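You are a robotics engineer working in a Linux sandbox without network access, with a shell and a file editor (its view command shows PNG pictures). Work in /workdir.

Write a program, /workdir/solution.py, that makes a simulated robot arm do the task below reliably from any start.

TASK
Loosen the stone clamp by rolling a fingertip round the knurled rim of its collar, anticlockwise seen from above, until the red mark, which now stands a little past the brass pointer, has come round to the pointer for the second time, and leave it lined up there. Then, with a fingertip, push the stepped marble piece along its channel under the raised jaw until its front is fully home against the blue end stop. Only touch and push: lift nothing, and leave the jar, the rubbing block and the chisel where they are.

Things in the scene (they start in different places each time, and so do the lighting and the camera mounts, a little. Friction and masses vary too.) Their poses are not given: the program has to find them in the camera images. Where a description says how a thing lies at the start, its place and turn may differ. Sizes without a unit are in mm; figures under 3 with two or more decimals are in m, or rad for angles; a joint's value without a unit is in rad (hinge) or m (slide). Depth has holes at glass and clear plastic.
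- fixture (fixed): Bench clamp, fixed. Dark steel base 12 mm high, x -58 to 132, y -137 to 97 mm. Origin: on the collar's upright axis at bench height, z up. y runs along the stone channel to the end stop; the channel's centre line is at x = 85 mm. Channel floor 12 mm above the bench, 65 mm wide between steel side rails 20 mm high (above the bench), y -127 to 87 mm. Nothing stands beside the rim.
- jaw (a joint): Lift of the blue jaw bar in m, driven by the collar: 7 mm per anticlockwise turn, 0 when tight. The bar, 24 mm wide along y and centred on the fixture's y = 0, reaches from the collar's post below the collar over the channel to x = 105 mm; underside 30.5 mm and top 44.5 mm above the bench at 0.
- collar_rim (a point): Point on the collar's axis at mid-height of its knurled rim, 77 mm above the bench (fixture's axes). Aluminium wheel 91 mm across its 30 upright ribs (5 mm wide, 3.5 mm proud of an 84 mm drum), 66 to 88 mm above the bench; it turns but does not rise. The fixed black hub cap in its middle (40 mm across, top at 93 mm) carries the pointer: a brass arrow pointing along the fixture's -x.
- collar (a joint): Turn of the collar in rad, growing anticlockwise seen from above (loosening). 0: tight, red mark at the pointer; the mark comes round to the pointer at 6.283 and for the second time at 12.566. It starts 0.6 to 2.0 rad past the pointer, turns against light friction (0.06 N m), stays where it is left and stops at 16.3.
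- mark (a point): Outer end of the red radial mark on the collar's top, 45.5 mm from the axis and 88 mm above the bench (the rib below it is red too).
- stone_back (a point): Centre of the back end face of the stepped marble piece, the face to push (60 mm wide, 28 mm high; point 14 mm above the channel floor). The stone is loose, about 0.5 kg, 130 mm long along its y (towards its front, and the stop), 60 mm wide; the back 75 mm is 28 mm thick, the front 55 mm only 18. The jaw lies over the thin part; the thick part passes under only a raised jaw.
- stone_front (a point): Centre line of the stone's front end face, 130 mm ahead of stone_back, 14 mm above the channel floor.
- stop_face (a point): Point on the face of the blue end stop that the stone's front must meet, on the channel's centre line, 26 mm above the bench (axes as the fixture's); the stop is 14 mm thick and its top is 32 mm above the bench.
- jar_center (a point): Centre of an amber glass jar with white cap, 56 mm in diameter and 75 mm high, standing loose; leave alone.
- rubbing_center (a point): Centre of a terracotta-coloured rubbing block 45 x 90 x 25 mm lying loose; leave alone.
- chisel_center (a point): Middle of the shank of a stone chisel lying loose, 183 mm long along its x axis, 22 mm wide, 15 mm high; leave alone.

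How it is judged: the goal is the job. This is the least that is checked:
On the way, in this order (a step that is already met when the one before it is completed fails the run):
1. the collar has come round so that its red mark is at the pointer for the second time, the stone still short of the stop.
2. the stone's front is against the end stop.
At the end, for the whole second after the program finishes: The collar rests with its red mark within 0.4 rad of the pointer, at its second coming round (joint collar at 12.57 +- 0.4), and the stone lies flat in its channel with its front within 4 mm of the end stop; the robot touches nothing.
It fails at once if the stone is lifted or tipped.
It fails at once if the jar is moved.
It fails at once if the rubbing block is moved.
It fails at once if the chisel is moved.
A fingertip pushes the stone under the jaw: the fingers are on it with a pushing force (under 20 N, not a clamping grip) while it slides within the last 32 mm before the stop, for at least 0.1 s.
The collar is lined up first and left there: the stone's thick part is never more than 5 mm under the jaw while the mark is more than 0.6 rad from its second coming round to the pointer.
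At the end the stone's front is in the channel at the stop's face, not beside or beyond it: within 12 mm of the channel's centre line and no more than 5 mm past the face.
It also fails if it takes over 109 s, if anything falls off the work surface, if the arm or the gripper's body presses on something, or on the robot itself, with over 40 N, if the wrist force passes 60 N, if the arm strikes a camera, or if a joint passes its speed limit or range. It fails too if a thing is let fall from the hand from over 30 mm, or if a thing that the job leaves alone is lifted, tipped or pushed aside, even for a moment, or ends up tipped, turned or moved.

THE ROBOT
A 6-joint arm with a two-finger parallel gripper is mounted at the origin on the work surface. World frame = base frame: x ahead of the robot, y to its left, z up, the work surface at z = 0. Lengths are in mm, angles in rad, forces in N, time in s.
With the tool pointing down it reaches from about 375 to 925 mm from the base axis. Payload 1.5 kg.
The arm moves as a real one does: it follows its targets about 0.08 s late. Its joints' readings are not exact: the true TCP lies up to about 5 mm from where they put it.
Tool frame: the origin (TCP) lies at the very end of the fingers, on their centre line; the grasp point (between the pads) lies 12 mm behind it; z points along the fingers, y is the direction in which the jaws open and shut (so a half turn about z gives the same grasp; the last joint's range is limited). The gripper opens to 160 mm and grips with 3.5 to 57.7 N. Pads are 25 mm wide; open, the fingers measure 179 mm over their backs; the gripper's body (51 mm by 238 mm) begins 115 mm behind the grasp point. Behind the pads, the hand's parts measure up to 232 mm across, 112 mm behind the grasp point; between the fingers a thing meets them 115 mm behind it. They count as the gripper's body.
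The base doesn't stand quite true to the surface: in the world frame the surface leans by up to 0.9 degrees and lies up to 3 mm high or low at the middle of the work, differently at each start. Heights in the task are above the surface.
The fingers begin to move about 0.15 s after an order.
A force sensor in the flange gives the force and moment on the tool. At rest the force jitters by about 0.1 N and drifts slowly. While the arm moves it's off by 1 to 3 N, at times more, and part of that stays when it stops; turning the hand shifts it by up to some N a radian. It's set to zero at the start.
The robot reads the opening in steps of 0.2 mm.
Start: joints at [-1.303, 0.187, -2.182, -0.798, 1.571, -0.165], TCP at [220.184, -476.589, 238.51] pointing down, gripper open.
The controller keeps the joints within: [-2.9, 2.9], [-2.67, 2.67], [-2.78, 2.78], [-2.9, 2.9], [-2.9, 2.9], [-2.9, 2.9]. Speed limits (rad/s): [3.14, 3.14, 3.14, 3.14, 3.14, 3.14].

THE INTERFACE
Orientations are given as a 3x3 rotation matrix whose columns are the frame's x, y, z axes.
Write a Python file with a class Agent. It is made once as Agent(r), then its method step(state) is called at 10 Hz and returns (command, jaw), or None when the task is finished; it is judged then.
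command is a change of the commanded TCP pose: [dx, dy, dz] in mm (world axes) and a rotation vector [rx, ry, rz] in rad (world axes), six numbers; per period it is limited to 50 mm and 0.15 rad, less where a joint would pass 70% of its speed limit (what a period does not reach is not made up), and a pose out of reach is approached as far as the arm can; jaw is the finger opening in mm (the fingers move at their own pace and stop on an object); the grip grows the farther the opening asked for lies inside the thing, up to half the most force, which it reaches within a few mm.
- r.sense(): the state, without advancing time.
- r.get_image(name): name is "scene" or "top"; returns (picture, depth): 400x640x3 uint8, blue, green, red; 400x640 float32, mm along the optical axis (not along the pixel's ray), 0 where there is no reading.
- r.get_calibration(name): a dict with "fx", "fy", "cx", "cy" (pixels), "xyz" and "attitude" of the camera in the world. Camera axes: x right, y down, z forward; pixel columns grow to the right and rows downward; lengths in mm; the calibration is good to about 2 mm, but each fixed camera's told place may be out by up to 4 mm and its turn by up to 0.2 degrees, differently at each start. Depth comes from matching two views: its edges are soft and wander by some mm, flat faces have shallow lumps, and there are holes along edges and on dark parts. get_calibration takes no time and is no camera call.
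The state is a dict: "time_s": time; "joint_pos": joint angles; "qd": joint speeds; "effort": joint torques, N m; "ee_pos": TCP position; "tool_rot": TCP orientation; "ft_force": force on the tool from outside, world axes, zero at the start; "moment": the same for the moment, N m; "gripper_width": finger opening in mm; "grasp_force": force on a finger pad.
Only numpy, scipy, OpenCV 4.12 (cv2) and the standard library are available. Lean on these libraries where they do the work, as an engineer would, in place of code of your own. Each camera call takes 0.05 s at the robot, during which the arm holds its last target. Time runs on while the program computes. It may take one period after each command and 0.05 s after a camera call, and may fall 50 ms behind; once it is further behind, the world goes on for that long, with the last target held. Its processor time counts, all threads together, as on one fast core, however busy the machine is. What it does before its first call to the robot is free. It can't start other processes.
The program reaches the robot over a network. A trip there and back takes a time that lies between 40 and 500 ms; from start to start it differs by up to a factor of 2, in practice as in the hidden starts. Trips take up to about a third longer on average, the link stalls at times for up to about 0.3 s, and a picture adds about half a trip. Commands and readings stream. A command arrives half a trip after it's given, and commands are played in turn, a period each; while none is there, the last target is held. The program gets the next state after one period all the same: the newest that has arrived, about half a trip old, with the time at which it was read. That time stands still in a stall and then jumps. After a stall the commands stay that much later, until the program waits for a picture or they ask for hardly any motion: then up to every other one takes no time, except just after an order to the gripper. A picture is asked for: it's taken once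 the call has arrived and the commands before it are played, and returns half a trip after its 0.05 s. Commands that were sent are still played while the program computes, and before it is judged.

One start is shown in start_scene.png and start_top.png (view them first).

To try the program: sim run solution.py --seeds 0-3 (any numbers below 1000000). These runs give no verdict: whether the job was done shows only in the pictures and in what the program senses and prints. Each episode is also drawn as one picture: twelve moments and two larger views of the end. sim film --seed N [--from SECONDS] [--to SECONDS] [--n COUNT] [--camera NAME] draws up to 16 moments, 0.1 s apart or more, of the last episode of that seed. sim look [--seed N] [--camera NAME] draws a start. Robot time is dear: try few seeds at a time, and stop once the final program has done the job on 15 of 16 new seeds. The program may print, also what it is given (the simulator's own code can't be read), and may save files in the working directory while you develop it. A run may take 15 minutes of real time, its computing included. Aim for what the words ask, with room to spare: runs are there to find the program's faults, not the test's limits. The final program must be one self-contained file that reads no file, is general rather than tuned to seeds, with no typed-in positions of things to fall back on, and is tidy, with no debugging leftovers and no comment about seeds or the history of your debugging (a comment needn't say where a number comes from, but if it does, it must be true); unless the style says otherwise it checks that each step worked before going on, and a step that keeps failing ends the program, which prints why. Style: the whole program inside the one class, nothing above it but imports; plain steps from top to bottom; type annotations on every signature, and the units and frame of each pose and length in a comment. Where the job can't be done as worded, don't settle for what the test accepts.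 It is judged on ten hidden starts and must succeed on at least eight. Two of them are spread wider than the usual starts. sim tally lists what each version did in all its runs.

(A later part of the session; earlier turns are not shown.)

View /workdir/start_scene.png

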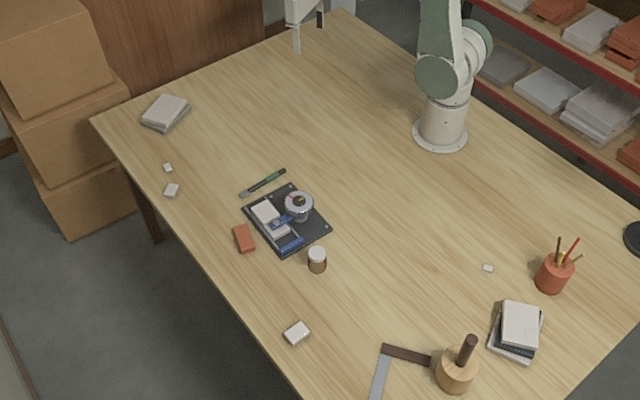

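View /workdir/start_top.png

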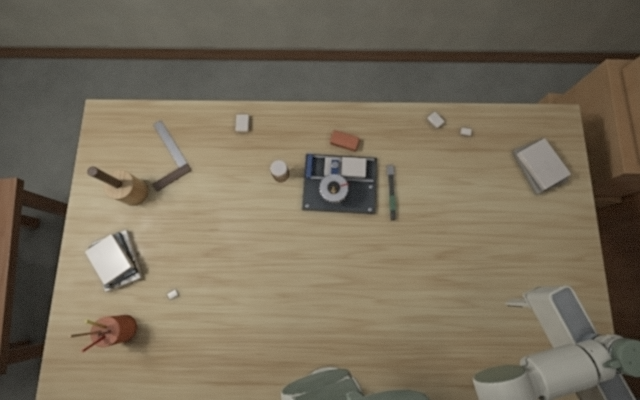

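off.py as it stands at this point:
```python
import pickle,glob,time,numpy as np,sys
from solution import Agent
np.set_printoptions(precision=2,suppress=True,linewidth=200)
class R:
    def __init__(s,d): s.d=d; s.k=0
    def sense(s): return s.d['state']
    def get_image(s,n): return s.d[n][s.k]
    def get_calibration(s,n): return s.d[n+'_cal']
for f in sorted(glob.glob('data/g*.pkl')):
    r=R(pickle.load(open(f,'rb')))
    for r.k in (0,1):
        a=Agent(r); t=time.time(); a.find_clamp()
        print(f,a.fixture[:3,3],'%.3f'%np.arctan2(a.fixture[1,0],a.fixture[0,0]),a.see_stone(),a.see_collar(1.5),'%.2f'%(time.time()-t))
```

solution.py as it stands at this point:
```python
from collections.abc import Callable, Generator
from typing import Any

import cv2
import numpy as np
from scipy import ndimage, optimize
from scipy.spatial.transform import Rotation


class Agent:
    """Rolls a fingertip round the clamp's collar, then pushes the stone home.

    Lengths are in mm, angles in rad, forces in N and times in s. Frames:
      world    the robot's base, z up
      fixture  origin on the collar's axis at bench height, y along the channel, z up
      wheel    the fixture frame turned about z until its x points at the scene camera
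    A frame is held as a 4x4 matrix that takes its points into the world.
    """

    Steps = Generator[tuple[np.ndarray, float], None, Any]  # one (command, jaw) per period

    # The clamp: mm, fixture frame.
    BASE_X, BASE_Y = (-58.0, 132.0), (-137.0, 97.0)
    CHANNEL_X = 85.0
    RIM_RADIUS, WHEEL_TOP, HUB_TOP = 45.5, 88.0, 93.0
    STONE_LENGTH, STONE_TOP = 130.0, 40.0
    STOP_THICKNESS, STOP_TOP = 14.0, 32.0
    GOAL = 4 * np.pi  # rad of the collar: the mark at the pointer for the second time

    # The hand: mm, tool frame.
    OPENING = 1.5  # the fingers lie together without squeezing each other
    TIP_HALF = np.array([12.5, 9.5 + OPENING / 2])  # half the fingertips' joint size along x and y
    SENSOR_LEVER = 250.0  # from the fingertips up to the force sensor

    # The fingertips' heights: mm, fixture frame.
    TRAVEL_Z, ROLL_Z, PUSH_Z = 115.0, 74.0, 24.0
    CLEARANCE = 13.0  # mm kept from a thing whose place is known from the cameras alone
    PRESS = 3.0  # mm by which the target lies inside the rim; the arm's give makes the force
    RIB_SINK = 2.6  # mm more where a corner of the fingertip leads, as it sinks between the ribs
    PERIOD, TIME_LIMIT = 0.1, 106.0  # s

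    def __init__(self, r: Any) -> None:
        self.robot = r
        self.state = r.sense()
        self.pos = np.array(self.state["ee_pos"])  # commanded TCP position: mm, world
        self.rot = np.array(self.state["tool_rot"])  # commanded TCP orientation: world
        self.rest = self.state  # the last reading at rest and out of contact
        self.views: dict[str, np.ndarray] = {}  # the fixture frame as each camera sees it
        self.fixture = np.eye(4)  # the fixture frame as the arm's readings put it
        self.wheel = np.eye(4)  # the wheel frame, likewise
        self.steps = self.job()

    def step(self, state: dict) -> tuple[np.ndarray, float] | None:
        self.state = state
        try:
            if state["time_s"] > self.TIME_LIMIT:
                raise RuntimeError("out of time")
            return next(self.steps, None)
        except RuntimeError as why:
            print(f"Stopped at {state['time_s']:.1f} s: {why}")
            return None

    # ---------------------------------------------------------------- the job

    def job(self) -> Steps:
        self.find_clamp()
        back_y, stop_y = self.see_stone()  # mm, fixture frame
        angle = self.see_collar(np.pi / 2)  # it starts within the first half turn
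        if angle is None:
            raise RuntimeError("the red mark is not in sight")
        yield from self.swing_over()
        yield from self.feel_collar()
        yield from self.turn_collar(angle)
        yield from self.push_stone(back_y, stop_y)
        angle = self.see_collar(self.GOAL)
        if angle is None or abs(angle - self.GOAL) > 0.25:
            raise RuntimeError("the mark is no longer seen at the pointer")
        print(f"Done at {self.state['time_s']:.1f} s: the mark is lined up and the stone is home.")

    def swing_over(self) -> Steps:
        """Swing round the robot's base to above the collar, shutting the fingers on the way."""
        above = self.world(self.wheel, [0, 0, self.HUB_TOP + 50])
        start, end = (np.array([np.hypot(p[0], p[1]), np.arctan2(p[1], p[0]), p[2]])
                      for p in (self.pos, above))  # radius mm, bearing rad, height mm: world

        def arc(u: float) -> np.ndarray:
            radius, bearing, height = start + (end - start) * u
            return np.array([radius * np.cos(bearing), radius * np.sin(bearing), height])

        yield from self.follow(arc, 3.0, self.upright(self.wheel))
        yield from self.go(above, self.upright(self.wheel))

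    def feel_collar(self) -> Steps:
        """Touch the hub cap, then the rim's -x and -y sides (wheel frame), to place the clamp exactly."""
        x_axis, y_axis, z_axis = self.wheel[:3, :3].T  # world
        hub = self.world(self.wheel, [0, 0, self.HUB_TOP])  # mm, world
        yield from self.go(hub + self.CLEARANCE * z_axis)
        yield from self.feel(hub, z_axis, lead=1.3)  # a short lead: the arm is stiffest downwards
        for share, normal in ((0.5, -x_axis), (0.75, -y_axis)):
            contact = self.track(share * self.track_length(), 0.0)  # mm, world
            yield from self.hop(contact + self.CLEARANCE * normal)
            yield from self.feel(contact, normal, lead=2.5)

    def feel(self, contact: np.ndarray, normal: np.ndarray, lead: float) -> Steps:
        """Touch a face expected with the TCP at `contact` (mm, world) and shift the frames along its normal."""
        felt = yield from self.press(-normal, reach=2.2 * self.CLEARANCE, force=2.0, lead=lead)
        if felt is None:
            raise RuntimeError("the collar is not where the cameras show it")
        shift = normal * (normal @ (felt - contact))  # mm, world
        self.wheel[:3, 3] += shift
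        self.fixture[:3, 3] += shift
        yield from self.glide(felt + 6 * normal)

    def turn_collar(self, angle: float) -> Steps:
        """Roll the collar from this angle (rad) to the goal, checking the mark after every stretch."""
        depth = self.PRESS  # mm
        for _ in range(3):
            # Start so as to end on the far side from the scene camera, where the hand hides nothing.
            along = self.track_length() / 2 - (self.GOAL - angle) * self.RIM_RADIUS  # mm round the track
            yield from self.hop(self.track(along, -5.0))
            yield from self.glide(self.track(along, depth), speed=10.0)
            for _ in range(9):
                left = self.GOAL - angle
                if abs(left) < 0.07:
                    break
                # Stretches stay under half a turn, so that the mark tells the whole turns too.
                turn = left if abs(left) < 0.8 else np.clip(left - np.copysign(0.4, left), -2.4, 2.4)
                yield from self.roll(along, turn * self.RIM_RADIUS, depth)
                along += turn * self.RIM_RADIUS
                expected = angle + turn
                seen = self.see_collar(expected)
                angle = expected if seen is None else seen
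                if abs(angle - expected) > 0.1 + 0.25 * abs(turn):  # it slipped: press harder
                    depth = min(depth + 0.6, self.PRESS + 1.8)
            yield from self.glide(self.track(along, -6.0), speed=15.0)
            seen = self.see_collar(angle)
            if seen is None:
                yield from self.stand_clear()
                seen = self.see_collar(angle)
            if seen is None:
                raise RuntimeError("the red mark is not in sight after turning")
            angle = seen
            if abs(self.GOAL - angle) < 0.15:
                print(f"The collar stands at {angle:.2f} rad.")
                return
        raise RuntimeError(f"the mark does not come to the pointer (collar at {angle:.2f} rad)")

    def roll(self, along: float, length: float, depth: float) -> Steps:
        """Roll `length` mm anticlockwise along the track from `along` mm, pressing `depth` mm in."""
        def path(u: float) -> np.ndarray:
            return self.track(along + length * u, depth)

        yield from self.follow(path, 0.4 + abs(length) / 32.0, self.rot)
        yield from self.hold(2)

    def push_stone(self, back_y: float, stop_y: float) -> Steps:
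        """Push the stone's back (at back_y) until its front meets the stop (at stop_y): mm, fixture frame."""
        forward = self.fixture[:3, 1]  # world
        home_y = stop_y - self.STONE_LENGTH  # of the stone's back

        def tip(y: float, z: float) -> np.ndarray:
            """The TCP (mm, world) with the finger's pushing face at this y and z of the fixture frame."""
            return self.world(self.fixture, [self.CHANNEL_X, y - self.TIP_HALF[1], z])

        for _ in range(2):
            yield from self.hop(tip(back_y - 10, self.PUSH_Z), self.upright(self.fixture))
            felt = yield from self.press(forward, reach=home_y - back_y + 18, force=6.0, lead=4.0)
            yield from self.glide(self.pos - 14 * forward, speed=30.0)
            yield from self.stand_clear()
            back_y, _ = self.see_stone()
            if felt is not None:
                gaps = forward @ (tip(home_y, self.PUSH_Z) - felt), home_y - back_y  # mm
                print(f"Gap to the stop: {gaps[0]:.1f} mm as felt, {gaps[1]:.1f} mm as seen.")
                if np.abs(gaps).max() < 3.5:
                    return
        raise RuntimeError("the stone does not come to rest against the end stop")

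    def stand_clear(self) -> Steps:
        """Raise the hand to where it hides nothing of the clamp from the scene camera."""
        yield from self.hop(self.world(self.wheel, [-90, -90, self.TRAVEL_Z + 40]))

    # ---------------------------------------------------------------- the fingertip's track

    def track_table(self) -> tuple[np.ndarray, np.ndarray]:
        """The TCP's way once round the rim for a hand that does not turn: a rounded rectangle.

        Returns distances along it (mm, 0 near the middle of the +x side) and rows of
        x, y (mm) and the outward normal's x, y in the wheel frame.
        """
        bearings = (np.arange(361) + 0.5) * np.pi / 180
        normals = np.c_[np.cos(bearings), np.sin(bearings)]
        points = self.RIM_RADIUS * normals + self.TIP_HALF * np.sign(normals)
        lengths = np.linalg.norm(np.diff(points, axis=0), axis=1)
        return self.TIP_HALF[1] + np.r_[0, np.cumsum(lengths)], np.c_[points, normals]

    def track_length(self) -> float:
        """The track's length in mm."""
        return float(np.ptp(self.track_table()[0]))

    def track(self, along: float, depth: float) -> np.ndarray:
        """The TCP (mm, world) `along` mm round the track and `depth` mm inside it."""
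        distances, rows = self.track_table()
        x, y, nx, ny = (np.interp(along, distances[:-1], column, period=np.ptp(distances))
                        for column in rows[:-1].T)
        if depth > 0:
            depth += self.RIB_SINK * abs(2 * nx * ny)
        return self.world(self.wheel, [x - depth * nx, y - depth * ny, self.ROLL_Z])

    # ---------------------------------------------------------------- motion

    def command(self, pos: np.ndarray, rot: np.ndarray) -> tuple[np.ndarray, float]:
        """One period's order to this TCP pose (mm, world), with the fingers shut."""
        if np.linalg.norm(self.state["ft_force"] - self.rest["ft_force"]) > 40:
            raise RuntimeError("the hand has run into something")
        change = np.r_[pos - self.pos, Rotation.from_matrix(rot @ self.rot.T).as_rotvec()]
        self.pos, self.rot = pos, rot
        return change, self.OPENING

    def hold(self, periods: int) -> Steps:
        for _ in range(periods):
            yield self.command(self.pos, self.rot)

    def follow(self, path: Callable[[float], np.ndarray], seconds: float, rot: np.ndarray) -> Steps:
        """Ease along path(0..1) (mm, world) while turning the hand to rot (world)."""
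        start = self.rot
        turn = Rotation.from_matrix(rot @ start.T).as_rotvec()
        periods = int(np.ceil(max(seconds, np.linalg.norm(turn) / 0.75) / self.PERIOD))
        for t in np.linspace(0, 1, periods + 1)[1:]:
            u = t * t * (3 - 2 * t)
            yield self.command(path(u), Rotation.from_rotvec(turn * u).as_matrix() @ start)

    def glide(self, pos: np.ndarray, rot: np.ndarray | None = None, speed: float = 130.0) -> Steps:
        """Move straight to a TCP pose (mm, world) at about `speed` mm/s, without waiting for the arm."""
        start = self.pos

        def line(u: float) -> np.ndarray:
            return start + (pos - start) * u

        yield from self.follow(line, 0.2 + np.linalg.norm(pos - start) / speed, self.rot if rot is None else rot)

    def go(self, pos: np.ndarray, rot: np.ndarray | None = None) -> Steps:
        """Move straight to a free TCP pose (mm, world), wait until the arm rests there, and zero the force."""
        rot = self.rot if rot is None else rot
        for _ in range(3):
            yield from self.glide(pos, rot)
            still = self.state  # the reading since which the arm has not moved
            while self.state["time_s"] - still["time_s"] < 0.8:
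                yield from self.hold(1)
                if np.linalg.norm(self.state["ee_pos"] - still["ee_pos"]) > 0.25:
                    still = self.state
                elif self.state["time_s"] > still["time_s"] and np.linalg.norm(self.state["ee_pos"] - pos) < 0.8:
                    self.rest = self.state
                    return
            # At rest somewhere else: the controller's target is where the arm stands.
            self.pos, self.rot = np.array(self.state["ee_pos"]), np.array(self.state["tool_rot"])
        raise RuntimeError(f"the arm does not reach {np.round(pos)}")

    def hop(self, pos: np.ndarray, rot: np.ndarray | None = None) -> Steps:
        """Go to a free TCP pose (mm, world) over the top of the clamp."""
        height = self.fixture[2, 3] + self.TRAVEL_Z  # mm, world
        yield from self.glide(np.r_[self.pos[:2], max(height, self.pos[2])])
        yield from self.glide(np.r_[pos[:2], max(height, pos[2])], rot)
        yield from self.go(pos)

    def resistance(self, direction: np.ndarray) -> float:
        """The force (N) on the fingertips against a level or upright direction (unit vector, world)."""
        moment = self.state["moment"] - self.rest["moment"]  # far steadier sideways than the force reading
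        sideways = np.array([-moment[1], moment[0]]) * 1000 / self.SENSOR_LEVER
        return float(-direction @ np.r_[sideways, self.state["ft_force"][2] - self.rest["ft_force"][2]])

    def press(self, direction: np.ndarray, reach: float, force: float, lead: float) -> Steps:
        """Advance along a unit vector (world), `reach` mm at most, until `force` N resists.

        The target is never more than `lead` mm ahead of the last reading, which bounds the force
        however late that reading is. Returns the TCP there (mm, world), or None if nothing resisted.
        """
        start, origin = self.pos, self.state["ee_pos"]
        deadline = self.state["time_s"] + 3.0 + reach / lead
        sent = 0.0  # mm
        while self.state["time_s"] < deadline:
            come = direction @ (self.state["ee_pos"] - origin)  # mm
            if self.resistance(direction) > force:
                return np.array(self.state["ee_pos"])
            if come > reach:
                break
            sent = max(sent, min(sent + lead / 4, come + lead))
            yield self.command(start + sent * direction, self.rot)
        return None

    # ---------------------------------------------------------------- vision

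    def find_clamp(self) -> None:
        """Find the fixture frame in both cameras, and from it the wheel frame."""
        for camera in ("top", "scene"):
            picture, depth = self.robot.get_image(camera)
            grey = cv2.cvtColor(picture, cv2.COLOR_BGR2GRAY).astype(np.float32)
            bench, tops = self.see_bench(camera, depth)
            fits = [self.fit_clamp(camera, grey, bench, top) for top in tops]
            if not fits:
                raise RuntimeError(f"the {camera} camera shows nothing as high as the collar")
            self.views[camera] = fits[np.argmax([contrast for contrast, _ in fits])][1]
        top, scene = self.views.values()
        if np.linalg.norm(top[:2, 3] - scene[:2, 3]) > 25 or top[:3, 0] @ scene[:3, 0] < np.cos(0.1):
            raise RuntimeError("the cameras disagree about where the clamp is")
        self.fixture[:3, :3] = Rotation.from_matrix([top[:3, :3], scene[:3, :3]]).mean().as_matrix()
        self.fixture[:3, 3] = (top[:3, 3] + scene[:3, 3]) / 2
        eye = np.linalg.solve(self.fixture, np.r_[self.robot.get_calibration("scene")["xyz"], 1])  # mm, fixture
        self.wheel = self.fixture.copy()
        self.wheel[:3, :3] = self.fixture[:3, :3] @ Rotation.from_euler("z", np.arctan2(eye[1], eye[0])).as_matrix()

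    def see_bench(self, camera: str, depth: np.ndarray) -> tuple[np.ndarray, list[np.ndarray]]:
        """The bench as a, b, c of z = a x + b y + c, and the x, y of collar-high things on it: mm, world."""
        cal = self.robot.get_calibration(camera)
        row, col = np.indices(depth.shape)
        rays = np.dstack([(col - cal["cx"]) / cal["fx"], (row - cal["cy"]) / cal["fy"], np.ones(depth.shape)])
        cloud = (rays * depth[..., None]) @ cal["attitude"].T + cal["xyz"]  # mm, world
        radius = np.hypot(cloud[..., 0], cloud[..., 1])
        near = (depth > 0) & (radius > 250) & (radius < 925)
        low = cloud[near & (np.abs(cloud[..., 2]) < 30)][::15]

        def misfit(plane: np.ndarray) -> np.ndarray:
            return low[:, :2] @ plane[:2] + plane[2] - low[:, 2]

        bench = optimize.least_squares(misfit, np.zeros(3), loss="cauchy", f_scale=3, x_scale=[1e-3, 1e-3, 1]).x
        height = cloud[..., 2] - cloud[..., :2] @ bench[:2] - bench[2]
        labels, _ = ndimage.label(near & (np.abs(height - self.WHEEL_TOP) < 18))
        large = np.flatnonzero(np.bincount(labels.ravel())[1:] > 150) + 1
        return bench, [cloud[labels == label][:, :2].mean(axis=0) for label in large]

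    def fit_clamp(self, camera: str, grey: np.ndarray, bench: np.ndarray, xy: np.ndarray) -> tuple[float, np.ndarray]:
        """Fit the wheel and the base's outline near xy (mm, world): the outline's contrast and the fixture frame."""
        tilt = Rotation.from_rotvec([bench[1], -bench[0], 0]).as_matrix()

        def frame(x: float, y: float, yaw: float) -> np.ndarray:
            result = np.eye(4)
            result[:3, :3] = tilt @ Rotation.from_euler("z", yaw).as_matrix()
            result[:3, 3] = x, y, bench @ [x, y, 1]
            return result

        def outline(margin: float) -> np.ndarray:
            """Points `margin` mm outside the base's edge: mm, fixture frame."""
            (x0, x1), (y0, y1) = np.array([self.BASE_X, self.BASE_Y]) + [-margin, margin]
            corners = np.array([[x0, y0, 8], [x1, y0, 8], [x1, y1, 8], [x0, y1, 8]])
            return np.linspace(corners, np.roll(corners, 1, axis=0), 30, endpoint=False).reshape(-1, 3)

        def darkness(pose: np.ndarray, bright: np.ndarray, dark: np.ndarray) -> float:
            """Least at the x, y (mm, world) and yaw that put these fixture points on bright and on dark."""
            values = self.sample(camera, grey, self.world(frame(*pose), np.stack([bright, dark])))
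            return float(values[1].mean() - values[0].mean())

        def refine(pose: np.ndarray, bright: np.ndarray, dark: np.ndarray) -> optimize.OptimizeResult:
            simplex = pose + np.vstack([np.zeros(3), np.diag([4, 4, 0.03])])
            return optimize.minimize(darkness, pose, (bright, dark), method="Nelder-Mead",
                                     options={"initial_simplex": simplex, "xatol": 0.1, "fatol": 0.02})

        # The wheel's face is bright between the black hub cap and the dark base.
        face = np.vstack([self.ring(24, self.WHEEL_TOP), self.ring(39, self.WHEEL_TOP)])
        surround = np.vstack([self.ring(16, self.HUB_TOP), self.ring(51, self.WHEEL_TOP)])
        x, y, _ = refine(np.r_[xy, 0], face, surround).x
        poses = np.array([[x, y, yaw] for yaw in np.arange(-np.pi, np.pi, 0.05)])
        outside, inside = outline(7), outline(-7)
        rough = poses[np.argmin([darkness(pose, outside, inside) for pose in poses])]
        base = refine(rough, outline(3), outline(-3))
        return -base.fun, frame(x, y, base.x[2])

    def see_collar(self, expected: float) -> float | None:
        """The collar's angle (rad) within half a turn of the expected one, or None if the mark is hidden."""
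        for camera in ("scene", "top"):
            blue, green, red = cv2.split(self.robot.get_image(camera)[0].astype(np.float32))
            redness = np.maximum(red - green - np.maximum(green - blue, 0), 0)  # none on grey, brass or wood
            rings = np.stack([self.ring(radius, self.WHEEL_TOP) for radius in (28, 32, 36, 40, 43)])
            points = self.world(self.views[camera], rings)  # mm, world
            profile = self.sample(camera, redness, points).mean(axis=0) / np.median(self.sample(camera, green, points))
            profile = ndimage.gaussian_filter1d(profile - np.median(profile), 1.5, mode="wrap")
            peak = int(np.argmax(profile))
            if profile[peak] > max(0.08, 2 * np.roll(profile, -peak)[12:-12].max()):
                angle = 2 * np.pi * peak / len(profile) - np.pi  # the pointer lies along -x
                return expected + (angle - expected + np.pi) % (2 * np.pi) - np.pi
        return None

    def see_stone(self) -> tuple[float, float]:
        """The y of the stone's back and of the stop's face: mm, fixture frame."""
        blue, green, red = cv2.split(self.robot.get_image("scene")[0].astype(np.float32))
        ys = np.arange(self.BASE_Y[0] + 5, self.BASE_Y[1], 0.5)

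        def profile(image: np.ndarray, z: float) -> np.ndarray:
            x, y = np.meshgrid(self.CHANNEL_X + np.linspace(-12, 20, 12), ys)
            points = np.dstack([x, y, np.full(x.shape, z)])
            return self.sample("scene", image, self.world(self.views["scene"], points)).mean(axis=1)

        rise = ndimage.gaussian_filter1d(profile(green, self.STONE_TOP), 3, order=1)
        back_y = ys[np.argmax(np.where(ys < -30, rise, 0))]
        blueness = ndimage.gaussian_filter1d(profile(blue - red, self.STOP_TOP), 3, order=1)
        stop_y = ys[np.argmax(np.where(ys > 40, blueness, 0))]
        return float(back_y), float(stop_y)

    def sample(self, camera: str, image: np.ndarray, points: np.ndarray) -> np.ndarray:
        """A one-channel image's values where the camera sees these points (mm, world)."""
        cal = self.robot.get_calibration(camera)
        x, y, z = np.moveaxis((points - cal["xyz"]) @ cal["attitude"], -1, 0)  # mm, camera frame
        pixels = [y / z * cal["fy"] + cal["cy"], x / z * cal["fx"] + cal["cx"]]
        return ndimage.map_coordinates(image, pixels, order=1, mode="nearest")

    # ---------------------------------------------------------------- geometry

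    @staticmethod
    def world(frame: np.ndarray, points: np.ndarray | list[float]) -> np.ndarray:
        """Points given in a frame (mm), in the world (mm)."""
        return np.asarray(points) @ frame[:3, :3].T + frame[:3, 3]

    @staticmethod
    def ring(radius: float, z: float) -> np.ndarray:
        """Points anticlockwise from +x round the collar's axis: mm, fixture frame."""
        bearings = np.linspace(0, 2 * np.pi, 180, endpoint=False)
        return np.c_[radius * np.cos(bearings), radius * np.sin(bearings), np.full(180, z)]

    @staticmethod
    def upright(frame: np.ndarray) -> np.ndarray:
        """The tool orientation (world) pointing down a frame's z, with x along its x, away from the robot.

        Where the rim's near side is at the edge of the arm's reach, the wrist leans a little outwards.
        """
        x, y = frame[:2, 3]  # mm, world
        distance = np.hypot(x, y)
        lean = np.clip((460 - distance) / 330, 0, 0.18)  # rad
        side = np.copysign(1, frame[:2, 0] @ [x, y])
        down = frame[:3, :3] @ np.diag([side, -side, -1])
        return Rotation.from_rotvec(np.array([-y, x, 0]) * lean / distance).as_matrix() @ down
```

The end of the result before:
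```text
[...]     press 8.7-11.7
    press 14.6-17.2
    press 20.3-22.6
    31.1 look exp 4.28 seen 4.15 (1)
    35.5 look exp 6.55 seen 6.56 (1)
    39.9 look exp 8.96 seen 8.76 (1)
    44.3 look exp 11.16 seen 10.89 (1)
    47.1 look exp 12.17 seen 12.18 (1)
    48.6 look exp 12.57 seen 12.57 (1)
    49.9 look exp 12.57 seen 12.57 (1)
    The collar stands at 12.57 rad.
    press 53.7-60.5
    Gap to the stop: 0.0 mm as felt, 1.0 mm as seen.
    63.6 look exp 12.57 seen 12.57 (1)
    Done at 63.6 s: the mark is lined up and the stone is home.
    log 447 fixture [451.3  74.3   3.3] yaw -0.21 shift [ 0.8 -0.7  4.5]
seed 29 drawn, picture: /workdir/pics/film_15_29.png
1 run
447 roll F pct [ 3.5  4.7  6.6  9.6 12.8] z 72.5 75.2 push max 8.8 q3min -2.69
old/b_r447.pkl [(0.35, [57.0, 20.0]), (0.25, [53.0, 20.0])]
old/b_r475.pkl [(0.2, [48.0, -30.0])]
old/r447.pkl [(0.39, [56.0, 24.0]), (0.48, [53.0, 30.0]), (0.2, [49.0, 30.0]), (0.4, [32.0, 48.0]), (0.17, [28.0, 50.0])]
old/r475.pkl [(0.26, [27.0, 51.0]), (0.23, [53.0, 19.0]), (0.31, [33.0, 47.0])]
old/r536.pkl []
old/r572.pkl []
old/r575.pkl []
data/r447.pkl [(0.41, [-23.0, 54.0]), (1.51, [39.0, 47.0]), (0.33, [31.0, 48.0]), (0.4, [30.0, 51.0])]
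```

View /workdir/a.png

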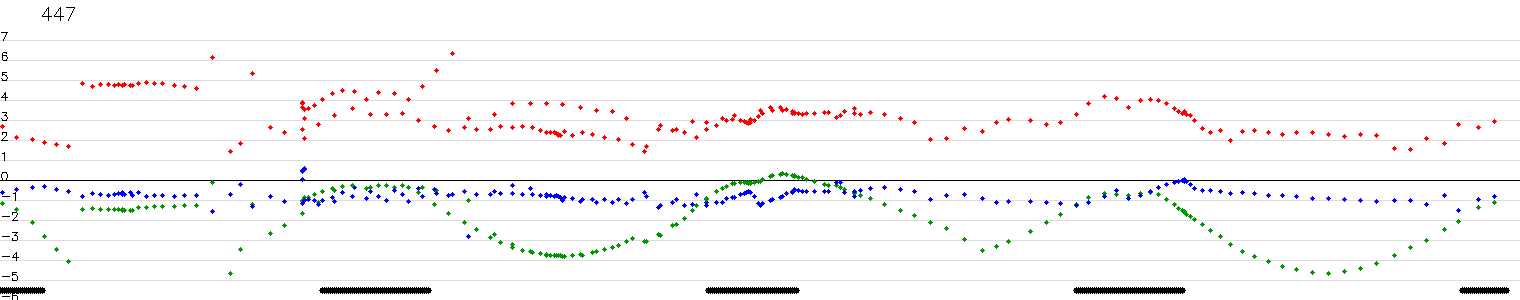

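```bash
cd /workdir; python3 - <<'E'
s=open('solution.py').read()
def rep(a,b):
    global s
    assert a in s,a
    s=s.replace(a,b)
rep("max(0.08, 2 *","max(0.06, 2 *")
rep("        yield from self.feel(hub, z_axis, lead=1.3)  # a short lead: the arm is stiffest downwards\n",
    "        # Downwards the arm is stiffest and the force reading drifts most.\n        yield from self.feel(hub, z_axis, force=5.0, lead=1.1)\n")
rep("self.feel(contact, normal, lead=2.5)","self.feel(contact, normal, force=2.0, lead=2.5)")
rep("normal: np.ndarray, lead: float) -> Steps:","normal: np.ndarray, force: float, lead: float) -> Steps:")
rep('''"""Touch a face expected with the TCP at `contact` (mm, world) and shift the frames along its normal."""''',
    '''"""Touch a face expected with the TCP at `contact` (mm, world) and shift the frames along its normal.

        The normal is a unit vector in the world; force (N) and lead (mm) are as for press.
        """''')
rep("self.press(-normal, reach=2.2 * self.CLEARANCE, force=2.0, lead=lead)","self.press(-normal, 2.2 * self.CLEARANCE, force, lead)")
rep('''        """The TCP (mm, world) `along` mm round the track and `depth` mm inside it."""''','''        """The TCP (mm, world) `along` mm round the track, pressing `depth` mm in (or clear of it, if negative)."""''')
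rep('''        def arc(u: float) -> np.ndarray:
''','''        def arc(u: float) -> np.ndarray:  # mm, world
''')
rep('''        def path(u: float) -> np.ndarray:
''','''        def path(u: float) -> np.ndarray:  # mm, world
''')
rep('''        def line(u: float) -> np.ndarray:
''','''        def line(u: float) -> np.ndarray:  # mm, world
''')
rep('''        def misfit(plane: np.ndarray) -> np.ndarray:
''','''        def misfit(plane: np.ndarray) -> np.ndarray:  # mm
''')
rep('''        def frame(x: float, y: float, yaw: float) -> np.ndarray:
''','''        def frame(x: float, y: float, yaw: float) -> np.ndarray:
            """The fixture frame standing on the bench at x, y (mm, world), turned by yaw (rad)."""
''')
rep('''-> optimize.OptimizeResult:
''','''-> optimize.OptimizeResult:
            """Minimise darkness, starting from this x, y (mm, world) and yaw (rad)."""
''')
rep("ys = np.arange(self.BASE_Y[0] + 5, self.BASE_Y[1], 0.5)\n","ys = np.arange(self.BASE_Y[0] + 5, self.BASE_Y[1], 0.5)  # mm, fixture frame\n")
a=s.index("        def profile(image"); b=s.index("    def sample(")
s=s[:a]+'''        def edge(image: np.ndarray, z: float, where: np.ndarray) -> float:
            """The y at which the image rises most steeply along the channel at height z: mm, fixture frame."""
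            x, y = np.meshgrid(self.CHANNEL_X + np.linspace(-12, 20, 12), ys)
            points = self.world(self.views["scene"], np.dstack([x, y, np.full(x.shape, z)]))  # mm, world
            rise = ndimage.gaussian_filter1d(self.sample("scene", image, points).mean(axis=1), 3, order=1)
            return float(ys[where][np.argmax(rise[where])])

        return edge(green, self.STONE_TOP, ys < -30), edge(blue - red, self.STOP_TOP, ys > 40)

'''+s[b:]
rep("    STOP_THICKNESS, STOP_TOP = 14.0, 32.0\n","    STOP_TOP = 32.0\n")
rep("    def hold(self, periods: int) -> Steps:\n",'    def hold(self, periods: int) -> Steps:\n        """Keep the target where it is."""\n')
rep("    def job(self) -> Steps:\n",'    def job(self) -> Steps:\n        """The whole task; a step that fails raises a RuntimeError that says why."""\n')
rep("        start, origin = self.pos, self.state[\"ee_pos\"]\n","        start, origin = self.pos, self.state[\"ee_pos\"]  # target and reading: mm, world\n")
rep("        start = self.pos\n","        start = self.pos  # mm, world\n")
open('solution.py','w').write(s)
E
python3 off.py | head -4; awk 'length>120' solution.py; cat solution.py
```

```bash
cd /workdir; sim run solution.py --seeds 100-103
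```

```text
data/g0_31610.pkl [461.41  49.5   -7.95] 0.079 (-104.0, 74.0) 0.6283185307179586 0.79
data/g0_31610.pkl [461.74  49.82  -7.89] 0.078 (-104.5, 74.0) 0.6283185307179586 0.90
data/g1_32644.pkl [538.6   50.82  -3.53] 0.405 (-103.0, 74.5) 1.6406094968746698 0.62
data/g1_32644.pkl [538.65  50.71  -3.47] 0.405 (-103.0, 74.5) 1.6406094968746698 0.72
from collections.abc import Callable, Generator
from typing import Any

import cv2
import numpy as np
from scipy import ndimage, optimize
from scipy.spatial.transform import Rotation


class Agent:
    """Rolls a fingertip round the clamp's collar, then pushes the stone home.

    Lengths are in mm, angles in rad, forces in N and times in s. Frames:
      world    the robot's base, z up
      fixture  origin on the collar's axis at bench height, y along the channel, z up
      wheel    the fixture frame turned about z until its x points at the scene camera
    A frame is held as a 4x4 matrix that takes its points into the world.
    """

    Steps = Generator[tuple[np.ndarray, float], None, Any]  # one (command, jaw) per period

    # The clamp: mm, fixture frame.
    BASE_X, BASE_Y = (-58.0, 132.0), (-137.0, 97.0)
    CHANNEL_X = 85.0
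    RIM_RADIUS, WHEEL_TOP, HUB_TOP = 45.5, 88.0, 93.0
    STONE_LENGTH, STONE_TOP = 130.0, 40.0
    STOP_TOP = 32.0
    GOAL = 4 * np.pi  # rad of the collar: the mark at the pointer for the second time

    # The hand: mm, tool frame.
    OPENING = 1.5  # the fingers lie together without squeezing each other
    TIP_HALF = np.array([12.5, 9.5 + OPENING / 2])  # half the fingertips' joint size along x and y
    SENSOR_LEVER = 250.0  # from the fingertips up to the force sensor

    # The fingertips' heights: mm, fixture frame.
    TRAVEL_Z, ROLL_Z, PUSH_Z = 115.0, 74.0, 24.0
    CLEARANCE = 13.0  # mm kept from a thing whose place is known from the cameras alone
    PRESS = 3.0  # mm by which the target lies inside the rim; the arm's give makes the force
    RIB_SINK = 2.6  # mm more where a corner of the fingertip leads, as it sinks between the ribs
    PERIOD, TIME_LIMIT = 0.1, 106.0  # s

    def __init__(self, r: Any) -> None:
        self.robot = r
        self.state = r.sense()
        self.pos = np.array(self.state["ee_pos"])  # commanded TCP position: mm, world
        self.rot = np.array(self.state["tool_rot"])  # commanded TCP orientation: world
        self.rest = self.state  # the last reading at rest and out of contact
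        self.views: dict[str, np.ndarray] = {}  # the fixture frame as each camera sees it
        self.fixture = np.eye(4)  # the fixture frame as the arm's readings put it
        self.wheel = np.eye(4)  # the wheel frame, likewise
        self.steps = self.job()

    def step(self, state: dict) -> tuple[np.ndarray, float] | None:
        self.state = state
        try:
            if state["time_s"] > self.TIME_LIMIT:
                raise RuntimeError("out of time")
            return next(self.steps, None)
        except RuntimeError as why:
            print(f"Stopped at {state['time_s']:.1f} s: {why}")
            return None

    # ---------------------------------------------------------------- the job

    def job(self) -> Steps:
        """The whole task; a step that fails raises a RuntimeError that says why."""
        self.find_clamp()
        back_y, stop_y = self.see_stone()  # mm, fixture frame
        angle = self.see_collar(np.pi / 2)  # it starts within the first half turn
        if angle is None:
            raise RuntimeError("the red mark is not in sight")
        yield from self.swing_over()
        yield from self.feel_collar()
        yield from self.turn_collar(angle)
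        yield from self.push_stone(back_y, stop_y)
        angle = self.see_collar(self.GOAL)
        if angle is None or abs(angle - self.GOAL) > 0.25:
            raise RuntimeError("the mark is no longer seen at the pointer")
        print(f"Done at {self.state['time_s']:.1f} s: the mark is lined up and the stone is home.")

    def swing_over(self) -> Steps:
        """Swing round the robot's base to above the collar, shutting the fingers on the way."""
        above = self.world(self.wheel, [0, 0, self.HUB_TOP + 50])
        start, end = (np.array([np.hypot(p[0], p[1]), np.arctan2(p[1], p[0]), p[2]])
                      for p in (self.pos, above))  # radius mm, bearing rad, height mm: world

        def arc(u: float) -> np.ndarray:  # mm, world
            radius, bearing, height = start + (end - start) * u
            return np.array([radius * np.cos(bearing), radius * np.sin(bearing), height])

        yield from self.follow(arc, 3.0, self.upright(self.wheel))
        yield from self.go(above, self.upright(self.wheel))

    def feel_collar(self) -> Steps:
        """Touch the hub cap, then the rim's -x and -y sides (wheel frame), to place the clamp exactly."""
        x_axis, y_axis, z_axis = self.wheel[:3, :3].T  # world
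        hub = self.world(self.wheel, [0, 0, self.HUB_TOP])  # mm, world
        yield from self.go(hub + self.CLEARANCE * z_axis)
        # Downwards the arm is stiffest and the force reading drifts most.
        yield from self.feel(hub, z_axis, force=5.0, lead=1.1)
        for share, normal in ((0.5, -x_axis), (0.75, -y_axis)):
            contact = self.track(share * self.track_length(), 0.0)  # mm, world
            yield from self.hop(contact + self.CLEARANCE * normal)
            yield from self.feel(contact, normal, force=2.0, lead=2.5)

    def feel(self, contact: np.ndarray, normal: np.ndarray, force: float, lead: float) -> Steps:
        """Touch a face expected with the TCP at `contact` (mm, world) and shift the frames along its normal.

        The normal is a unit vector in the world; force (N) and lead (mm) are as for press.
        """
        felt = yield from self.press(-normal, 2.2 * self.CLEARANCE, force, lead)
        if felt is None:
            raise RuntimeError("the collar is not where the cameras show it")
        shift = normal * (normal @ (felt - contact))  # mm, world
        self.wheel[:3, 3] += shift
        self.fixture[:3, 3] += shift
        yield from self.glide(felt + 6 * normal)

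    def turn_collar(self, angle: float) -> Steps:
        """Roll the collar from this angle (rad) to the goal, checking the mark after every stretch."""
        depth = self.PRESS  # mm
        for _ in range(3):
            # Start so as to end on the far side from the scene camera, where the hand hides nothing.
            along = self.track_length() / 2 - (self.GOAL - angle) * self.RIM_RADIUS  # mm round the track
            yield from self.hop(self.track(along, -5.0))
            yield from self.glide(self.track(along, depth), speed=10.0)
            for _ in range(9):
                left = self.GOAL - angle
                if abs(left) < 0.07:
                    break
                # Stretches stay under half a turn, so that the mark tells the whole turns too.
                turn = left if abs(left) < 0.8 else np.clip(left - np.copysign(0.4, left), -2.4, 2.4)
                yield from self.roll(along, turn * self.RIM_RADIUS, depth)
                along += turn * self.RIM_RADIUS
                expected = angle + turn
                seen = self.see_collar(expected)
                angle = expected if seen is None else seen
                if abs(angle - expected) > 0.1 + 0.25 * abs(turn):  # it slipped: press harder
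                    depth = min(depth + 0.6, self.PRESS + 1.8)
            yield from self.glide(self.track(along, -6.0), speed=15.0)
            seen = self.see_collar(angle)
            if seen is None:
                yield from self.stand_clear()
                seen = self.see_collar(angle)
            if seen is None:
                raise RuntimeError("the red mark is not in sight after turning")
            angle = seen
            if abs(self.GOAL - angle) < 0.15:
                print(f"The collar stands at {angle:.2f} rad.")
                return
        raise RuntimeError(f"the mark does not come to the pointer (collar at {angle:.2f} rad)")

    def roll(self, along: float, length: float, depth: float) -> Steps:
        """Roll `length` mm anticlockwise along the track from `along` mm, pressing `depth` mm in."""
        def path(u: float) -> np.ndarray:  # mm, world
            return self.track(along + length * u, depth)

        yield from self.follow(path, 0.4 + abs(length) / 32.0, self.rot)
        yield from self.hold(2)

    def push_stone(self, back_y: float, stop_y: float) -> Steps:
        """Push the stone's back (at back_y) until its front meets the stop (at stop_y): mm, fixture frame."""
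        forward = self.fixture[:3, 1]  # world
        home_y = stop_y - self.STONE_LENGTH  # of the stone's back

        def tip(y: float, z: float) -> np.ndarray:
            """The TCP (mm, world) with the finger's pushing face at this y and z of the fixture frame."""
            return self.world(self.fixture, [self.CHANNEL_X, y - self.TIP_HALF[1], z])

        for _ in range(2):
            yield from self.hop(tip(back_y - 10, self.PUSH_Z), self.upright(self.fixture))
            felt = yield from self.press(forward, reach=home_y - back_y + 18, force=6.0, lead=4.0)
            yield from self.glide(self.pos - 14 * forward, speed=30.0)
            yield from self.stand_clear()
            back_y, _ = self.see_stone()
            if felt is not None:
                gaps = forward @ (tip(home_y, self.PUSH_Z) - felt), home_y - back_y  # mm
                print(f"Gap to the stop: {gaps[0]:.1f} mm as felt, {gaps[1]:.1f} mm as seen.")
                if np.abs(gaps).max() < 3.5:
                    return
        raise RuntimeError("the stone does not come to rest against the end stop")

    def stand_clear(self) -> Steps:
        """Raise the hand to where it hides nothing of the clamp from the scene camera."""
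        yield from self.hop(self.world(self.wheel, [-90, -90, self.TRAVEL_Z + 40]))

    # ---------------------------------------------------------------- the fingertip's track

    def track_table(self) -> tuple[np.ndarray, np.ndarray]:
        """The TCP's way once round the rim for a hand that does not turn: a rounded rectangle.

        Returns distances along it (mm, 0 near the middle of the +x side) and rows of
        x, y (mm) and the outward normal's x, y in the wheel frame.
        """
        bearings = (np.arange(361) + 0.5) * np.pi / 180
        normals = np.c_[np.cos(bearings), np.sin(bearings)]
        points = self.RIM_RADIUS * normals + self.TIP_HALF * np.sign(normals)
        lengths = np.linalg.norm(np.diff(points, axis=0), axis=1)
        return self.TIP_HALF[1] + np.r_[0, np.cumsum(lengths)], np.c_[points, normals]

    def track_length(self) -> float:
        """The track's length in mm."""
        return float(np.ptp(self.track_table()[0]))

    def track(self, along: float, depth: float) -> np.ndarray:
        """The TCP (mm, world) `along` mm round the track, pressing `depth` mm in (or clear of it, if negative)."""
        distances, rows = self.track_table()
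        x, y, nx, ny = (np.interp(along, distances[:-1], column, period=np.ptp(distances))
                        for column in rows[:-1].T)
        if depth > 0:
            depth += self.RIB_SINK * abs(2 * nx * ny)
        return self.world(self.wheel, [x - depth * nx, y - depth * ny, self.ROLL_Z])

    # ---------------------------------------------------------------- motion

    def command(self, pos: np.ndarray, rot: np.ndarray) -> tuple[np.ndarray, float]:
        """One period's order to this TCP pose (mm, world), with the fingers shut."""
        if np.linalg.norm(self.state["ft_force"] - self.rest["ft_force"]) > 40:
            raise RuntimeError("the hand has run into something")
        change = np.r_[pos - self.pos, Rotation.from_matrix(rot @ self.rot.T).as_rotvec()]
        self.pos, self.rot = pos, rot
        return change, self.OPENING

    def hold(self, periods: int) -> Steps:
        """Keep the target where it is."""
        for _ in range(periods):
            yield self.command(self.pos, self.rot)

    def follow(self, path: Callable[[float], np.ndarray], seconds: float, rot: np.ndarray) -> Steps:
        """Ease along path(0..1) (mm, world) while turning the hand to rot (world)."""
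        start = self.rot
        turn = Rotation.from_matrix(rot @ start.T).as_rotvec()
        periods = int(np.ceil(max(seconds, np.linalg.norm(turn) / 0.75) / self.PERIOD))
        for t in np.linspace(0, 1, periods + 1)[1:]:
            u = t * t * (3 - 2 * t)
            yield self.command(path(u), Rotation.from_rotvec(turn * u).as_matrix() @ start)

    def glide(self, pos: np.ndarray, rot: np.ndarray | None = None, speed: float = 130.0) -> Steps:
        """Move straight to a TCP pose (mm, world) at about `speed` mm/s, without waiting for the arm."""
        start = self.pos  # mm, world

        def line(u: float) -> np.ndarray:  # mm, world
            return start + (pos - start) * u

        yield from self.follow(line, 0.2 + np.linalg.norm(pos - start) / speed, self.rot if rot is None else rot)

    def go(self, pos: np.ndarray, rot: np.ndarray | None = None) -> Steps:
        """Move straight to a free TCP pose (mm, world), wait until the arm rests there, and zero the force."""
        rot = self.rot if rot is None else rot
        for _ in range(3):
            yield from self.glide(pos, rot)
            still = self.state  # the reading since which the arm has not moved
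            while self.state["time_s"] - still["time_s"] < 0.8:
                yield from self.hold(1)
                if np.linalg.norm(self.state["ee_pos"] - still["ee_pos"]) > 0.25:
                    still = self.state
                elif self.state["time_s"] > still["time_s"] and np.linalg.norm(self.state["ee_pos"] - pos) < 0.8:
                    self.rest = self.state
                    return
            # At rest somewhere else: the controller's target is where the arm stands.
            self.pos, self.rot = np.array(self.state["ee_pos"]), np.array(self.state["tool_rot"])
        raise RuntimeError(f"the arm does not reach {np.round(pos)}")

    def hop(self, pos: np.ndarray, rot: np.ndarray | None = None) -> Steps:
        """Go to a free TCP pose (mm, world) over the top of the clamp."""
        height = self.fixture[2, 3] + self.TRAVEL_Z  # mm, world
        yield from self.glide(np.r_[self.pos[:2], max(height, self.pos[2])])
        yield from self.glide(np.r_[pos[:2], max(height, pos[2])], rot)
        yield from self.go(pos)

    def resistance(self, direction: np.ndarray) -> float:
        """The force (N) on the fingertips against a level or upright direction (unit vector, world)."""
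        moment = self.state["moment"] - self.rest["moment"]  # far steadier sideways than the force reading
        sideways = np.array([-moment[1], moment[0]]) * 1000 / self.SENSOR_LEVER
        return float(-direction @ np.r_[sideways, self.state["ft_force"][2] - self.rest["ft_force"][2]])

    def press(self, direction: np.ndarray, reach: float, force: float, lead: float) -> Steps:
        """Advance along a unit vector (world), `reach` mm at most, until `force` N resists.

        The target is never more than `lead` mm ahead of the last reading, which bounds the force
        however late that reading is. Returns the TCP there (mm, world), or None if nothing resisted.
        """
        start, origin = self.pos, self.state["ee_pos"]  # target and reading: mm, world
        deadline = self.state["time_s"] + 3.0 + reach / lead
        sent = 0.0  # mm
        while self.state["time_s"] < deadline:
            come = direction @ (self.state["ee_pos"] - origin)  # mm
            if self.resistance(direction) > force:
                return np.array(self.state["ee_pos"])
            if come > reach:
                break
            sent = max(sent, min(sent + lead / 4, come + lead))
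            yield self.command(start + sent * direction, self.rot)
        return None

    # ---------------------------------------------------------------- vision

    def find_clamp(self) -> None:
        """Find the fixture frame in both cameras, and from it the wheel frame."""
        for camera in ("top", "scene"):
            picture, depth = self.robot.get_image(camera)
            grey = cv2.cvtColor(picture, cv2.COLOR_BGR2GRAY).astype(np.float32)
            bench, tops = self.see_bench(camera, depth)
            fits = [self.fit_clamp(camera, grey, bench, top) for top in tops]
            if not fits:
                raise RuntimeError(f"the {camera} camera shows nothing as high as the collar")
            self.views[camera] = fits[np.argmax([contrast for contrast, _ in fits])][1]
        top, scene = self.views.values()
        if np.linalg.norm(top[:2, 3] - scene[:2, 3]) > 25 or top[:3, 0] @ scene[:3, 0] < np.cos(0.1):
            raise RuntimeError("the cameras disagree about where the clamp is")
        self.fixture[:3, :3] = Rotation.from_matrix([top[:3, :3], scene[:3, :3]]).mean().as_matrix()
        self.fixture[:3, 3] = (top[:3, 3] + scene[:3, 3]) / 2
        eye = np.linalg.solve(self.fixture, np.r_[self.robot.get_calibration("scene")["xyz"], 1])  # mm, fixture
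        self.wheel = self.fixture.copy()
        self.wheel[:3, :3] = self.fixture[:3, :3] @ Rotation.from_euler("z", np.arctan2(eye[1], eye[0])).as_matrix()

    def see_bench(self, camera: str, depth: np.ndarray) -> tuple[np.ndarray, list[np.ndarray]]:
        """The bench as a, b, c of z = a x + b y + c, and the x, y of collar-high things on it: mm, world."""
        cal = self.robot.get_calibration(camera)
        row, col = np.indices(depth.shape)
        rays = np.dstack([(col - cal["cx"]) / cal["fx"], (row - cal["cy"]) / cal["fy"], np.ones(depth.shape)])
        cloud = (rays * depth[..., None]) @ cal["attitude"].T + cal["xyz"]  # mm, world
        radius = np.hypot(cloud[..., 0], cloud[..., 1])
        near = (depth > 0) & (radius > 250) & (radius < 925)
        low = cloud[near & (np.abs(cloud[..., 2]) < 30)][::15]

        def misfit(plane: np.ndarray) -> np.ndarray:  # mm
            return low[:, :2] @ plane[:2] + plane[2] - low[:, 2]

        bench = optimize.least_squares(misfit, np.zeros(3), loss="cauchy", f_scale=3, x_scale=[1e-3, 1e-3, 1]).x
        height = cloud[..., 2] - cloud[..., :2] @ bench[:2] - bench[2]
        labels, _ = ndimage.label(near & (np.abs(height - self.WHEEL_TOP) < 18))
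        large = np.flatnonzero(np.bincount(labels.ravel())[1:] > 150) + 1
        return bench, [cloud[labels == label][:, :2].mean(axis=0) for label in large]

    def fit_clamp(self, camera: str, grey: np.ndarray, bench: np.ndarray, xy: np.ndarray) -> tuple[float, np.ndarray]:
        """Fit the wheel and the base's outline near xy (mm, world): the outline's contrast and the fixture frame."""
        tilt = Rotation.from_rotvec([bench[1], -bench[0], 0]).as_matrix()

        def frame(x: float, y: float, yaw: float) -> np.ndarray:
            """The fixture frame standing on the bench at x, y (mm, world), turned by yaw (rad)."""
            result = np.eye(4)
            result[:3, :3] = tilt @ Rotation.from_euler("z", yaw).as_matrix()
            result[:3, 3] = x, y, bench @ [x, y, 1]
            return result

        def outline(margin: float) -> np.ndarray:
            """Points `margin` mm outside the base's edge: mm, fixture frame."""
            (x0, x1), (y0, y1) = np.array([self.BASE_X, self.BASE_Y]) + [-margin, margin]
            corners = np.array([[x0, y0, 8], [x1, y0, 8], [x1, y1, 8], [x0, y1, 8]])
            return np.linspace(corners, np.roll(corners, 1, axis=0), 30, endpoint=False).reshape(-1, 3)

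        def darkness(pose: np.ndarray, bright: np.ndarray, dark: np.ndarray) -> float:
            """Least at the x, y (mm, world) and yaw that put these fixture points on bright and on dark."""
            values = self.sample(camera, grey, self.world(frame(*pose), np.stack([bright, dark])))
            return float(values[1].mean() - values[0].mean())

        def refine(pose: np.ndarray, bright: np.ndarray, dark: np.ndarray) -> optimize.OptimizeResult:
            """Minimise darkness, starting from this x, y (mm, world) and yaw (rad)."""
            simplex = pose + np.vstack([np.zeros(3), np.diag([4, 4, 0.03])])
            return optimize.minimize(darkness, pose, (bright, dark), method="Nelder-Mead",
                                     options={"initial_simplex": simplex, "xatol": 0.1, "fatol": 0.02})

        # The wheel's face is bright between the black hub cap and the dark base.
        face = np.vstack([self.ring(24, self.WHEEL_TOP), self.ring(39, self.WHEEL_TOP)])
        surround = np.vstack([self.ring(16, self.HUB_TOP), self.ring(51, self.WHEEL_TOP)])
        x, y, _ = refine(np.r_[xy, 0], face, surround).x
        poses = np.array([[x, y, yaw] for yaw in np.arange(-np.pi, np.pi, 0.05)])
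        outside, inside = outline(7), outline(-7)
        rough = poses[np.argmin([darkness(pose, outside, inside) for pose in poses])]
        base = refine(rough, outline(3), outline(-3))
        return -base.fun, frame(x, y, base.x[2])

    def see_collar(self, expected: float) -> float | None:
        """The collar's angle (rad) within half a turn of the expected one, or None if the mark is hidden."""
        for camera in ("scene", "top"):
            blue, green, red = cv2.split(self.robot.get_image(camera)[0].astype(np.float32))
            redness = np.maximum(red - green - np.maximum(green - blue, 0), 0)  # none on grey, brass or wood
            rings = np.stack([self.ring(radius, self.WHEEL_TOP) for radius in (28, 32, 36, 40, 43)])
            points = self.world(self.views[camera], rings)  # mm, world
            profile = self.sample(camera, redness, points).mean(axis=0) / np.median(self.sample(camera, green, points))
            profile = ndimage.gaussian_filter1d(profile - np.median(profile), 1.5, mode="wrap")
            peak = int(np.argmax(profile))
            if profile[peak] > max(0.06, 2 * np.roll(profile, -peak)[12:-12].max()):
                angle = 2 * np.pi * peak / len(profile) - np.pi  # the pointer lies along -x
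                return expected + (angle - expected + np.pi) % (2 * np.pi) - np.pi
        return None

    def see_stone(self) -> tuple[float, float]:
        """The y of the stone's back and of the stop's face: mm, fixture frame."""
        blue, green, red = cv2.split(self.robot.get_image("scene")[0].astype(np.float32))
        ys = np.arange(self.BASE_Y[0] + 5, self.BASE_Y[1], 0.5)  # mm, fixture frame

        def edge(image: np.ndarray, z: float, where: np.ndarray) -> float:
            """The y at which the image rises most steeply along the channel at height z: mm, fixture frame."""
            x, y = np.meshgrid(self.CHANNEL_X + np.linspace(-12, 20, 12), ys)
            points = self.world(self.views["scene"], np.dstack([x, y, np.full(x.shape, z)]))  # mm, world
            rise = ndimage.gaussian_filter1d(self.sample("scene", image, points).mean(axis=1), 3, order=1)
            return float(ys[where][np.argmax(rise[where])])

        return edge(green, self.STONE_TOP, ys < -30), edge(blue - red, self.STOP_TOP, ys > 40)

    def sample(self, camera: str, image: np.ndarray, points: np.ndarray) -> np.ndarray:
        """A one-channel image's values where the camera sees these points (mm, world)."""
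        cal = self.robot.get_calibration(camera)
        x, y, z = np.moveaxis((points - cal["xyz"]) @ cal["attitude"], -1, 0)  # mm, camera frame
        pixels = [y / z * cal["fy"] + cal["cy"], x / z * cal["fx"] + cal["cx"]]
        return ndimage.map_coordinates(image, pixels, order=1, mode="nearest")

    # ---------------------------------------------------------------- geometry

    @staticmethod
    def world(frame: np.ndarray, points: np.ndarray | list[float]) -> np.ndarray:
        """Points given in a frame (mm), in the world (mm)."""
        return np.asarray(points) @ frame[:3, :3].T + frame[:3, 3]

    @staticmethod
    def ring(radius: float, z: float) -> np.ndarray:
        """Points anticlockwise from +x round the collar's axis: mm, fixture frame."""
        bearings = np.linspace(0, 2 * np.pi, 180, endpoint=False)
        return np.c_[radius * np.cos(bearings), radius * np.sin(bearings), np.full(180, z)]

    @staticmethod
    def upright(frame: np.ndarray) -> np.ndarray:
        """The tool orientation (world) pointing down a frame's z, with x along its x, away from the robot.

        Where the rim's near side is at the edge of the arm's reach, the wrist leans a little outwards.
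        """
        x, y = frame[:2, 3]  # mm, world
        distance = np.hypot(x, y)
        lean = np.clip((460 - distance) / 330, 0, 0.18)  # rad
        side = np.copysign(1, frame[:2, 0] @ [x, y])
        down = frame[:3, :3] @ np.diag([side, -side, -1])
        return Rotation.from_rotvec(np.array([-y, x, 0]) * lean / distance).as_matrix() @ down
```

```text
seed 100: ran (65.45 s, 0.85 s of it while the program computed)
  peaks (forces smoothed over 0.04 s; joint_speed as a share of its limit): {'wrist_N': 17.27, 'joint_speed': 0.31}
  printed:
    The collar stands at 12.60 rad.
    Gap to the stop: -1.7 mm as felt, 0.0 mm as seen.
    Done at 63.6 s: the mark is lined up and the stone is home.
seed 101: ran (76.64 s, 0.65 s of it while the program computed)
  peaks (forces smoothed over 0.04 s; joint_speed as a share of its limit): {'wrist_N': 15.05, 'joint_speed': 0.58}
  printed:
    The collar stands at 12.60 rad.
    Gap to the stop: 1.3 mm as felt, 0.5 mm as seen.
    Done at 74.6 s: the mark is lined up and the stone is home.
seed 102: ran (61.43 s, 0.6 s of it while the program computed)
  peaks (forces smoothed over 0.04 s; joint_speed as a share of its limit): {'wrist_N': 18.95, 'joint_speed': 0.33}
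  printed:
    The collar stands at 12.60 rad.
    Gap to the stop: -0.7 mm as felt, 0.5 mm as seen.
    Done at 59.5 s: the mark is lined up and the stone is home.
seed 103: ran (64.4 s, 0.75 s of it while the program computed)
  peaks (forces smoothed over 0.04 s; joint_speed as a share of its limit): {'wrist_N': 18.52, 'joint_speed': 0.31}
  printed:
    The collar stands at 12.53 rad.
    Gap to the stop: -1.3 mm as felt, 1.0 mm as seen.
    Done at 62.6 s: the mark is lined up and the stone is home.
seed 100 drawn, picture: /workdir/pics/film_19_100.png
seed 101 drawn, picture: /workdir/pics/film_19_101.png
seed 102 drawn, picture: /workdir/pics/film_19_102.png
seed 103 drawn, picture: /workdir/pics/film_19_103.png
4 run
```

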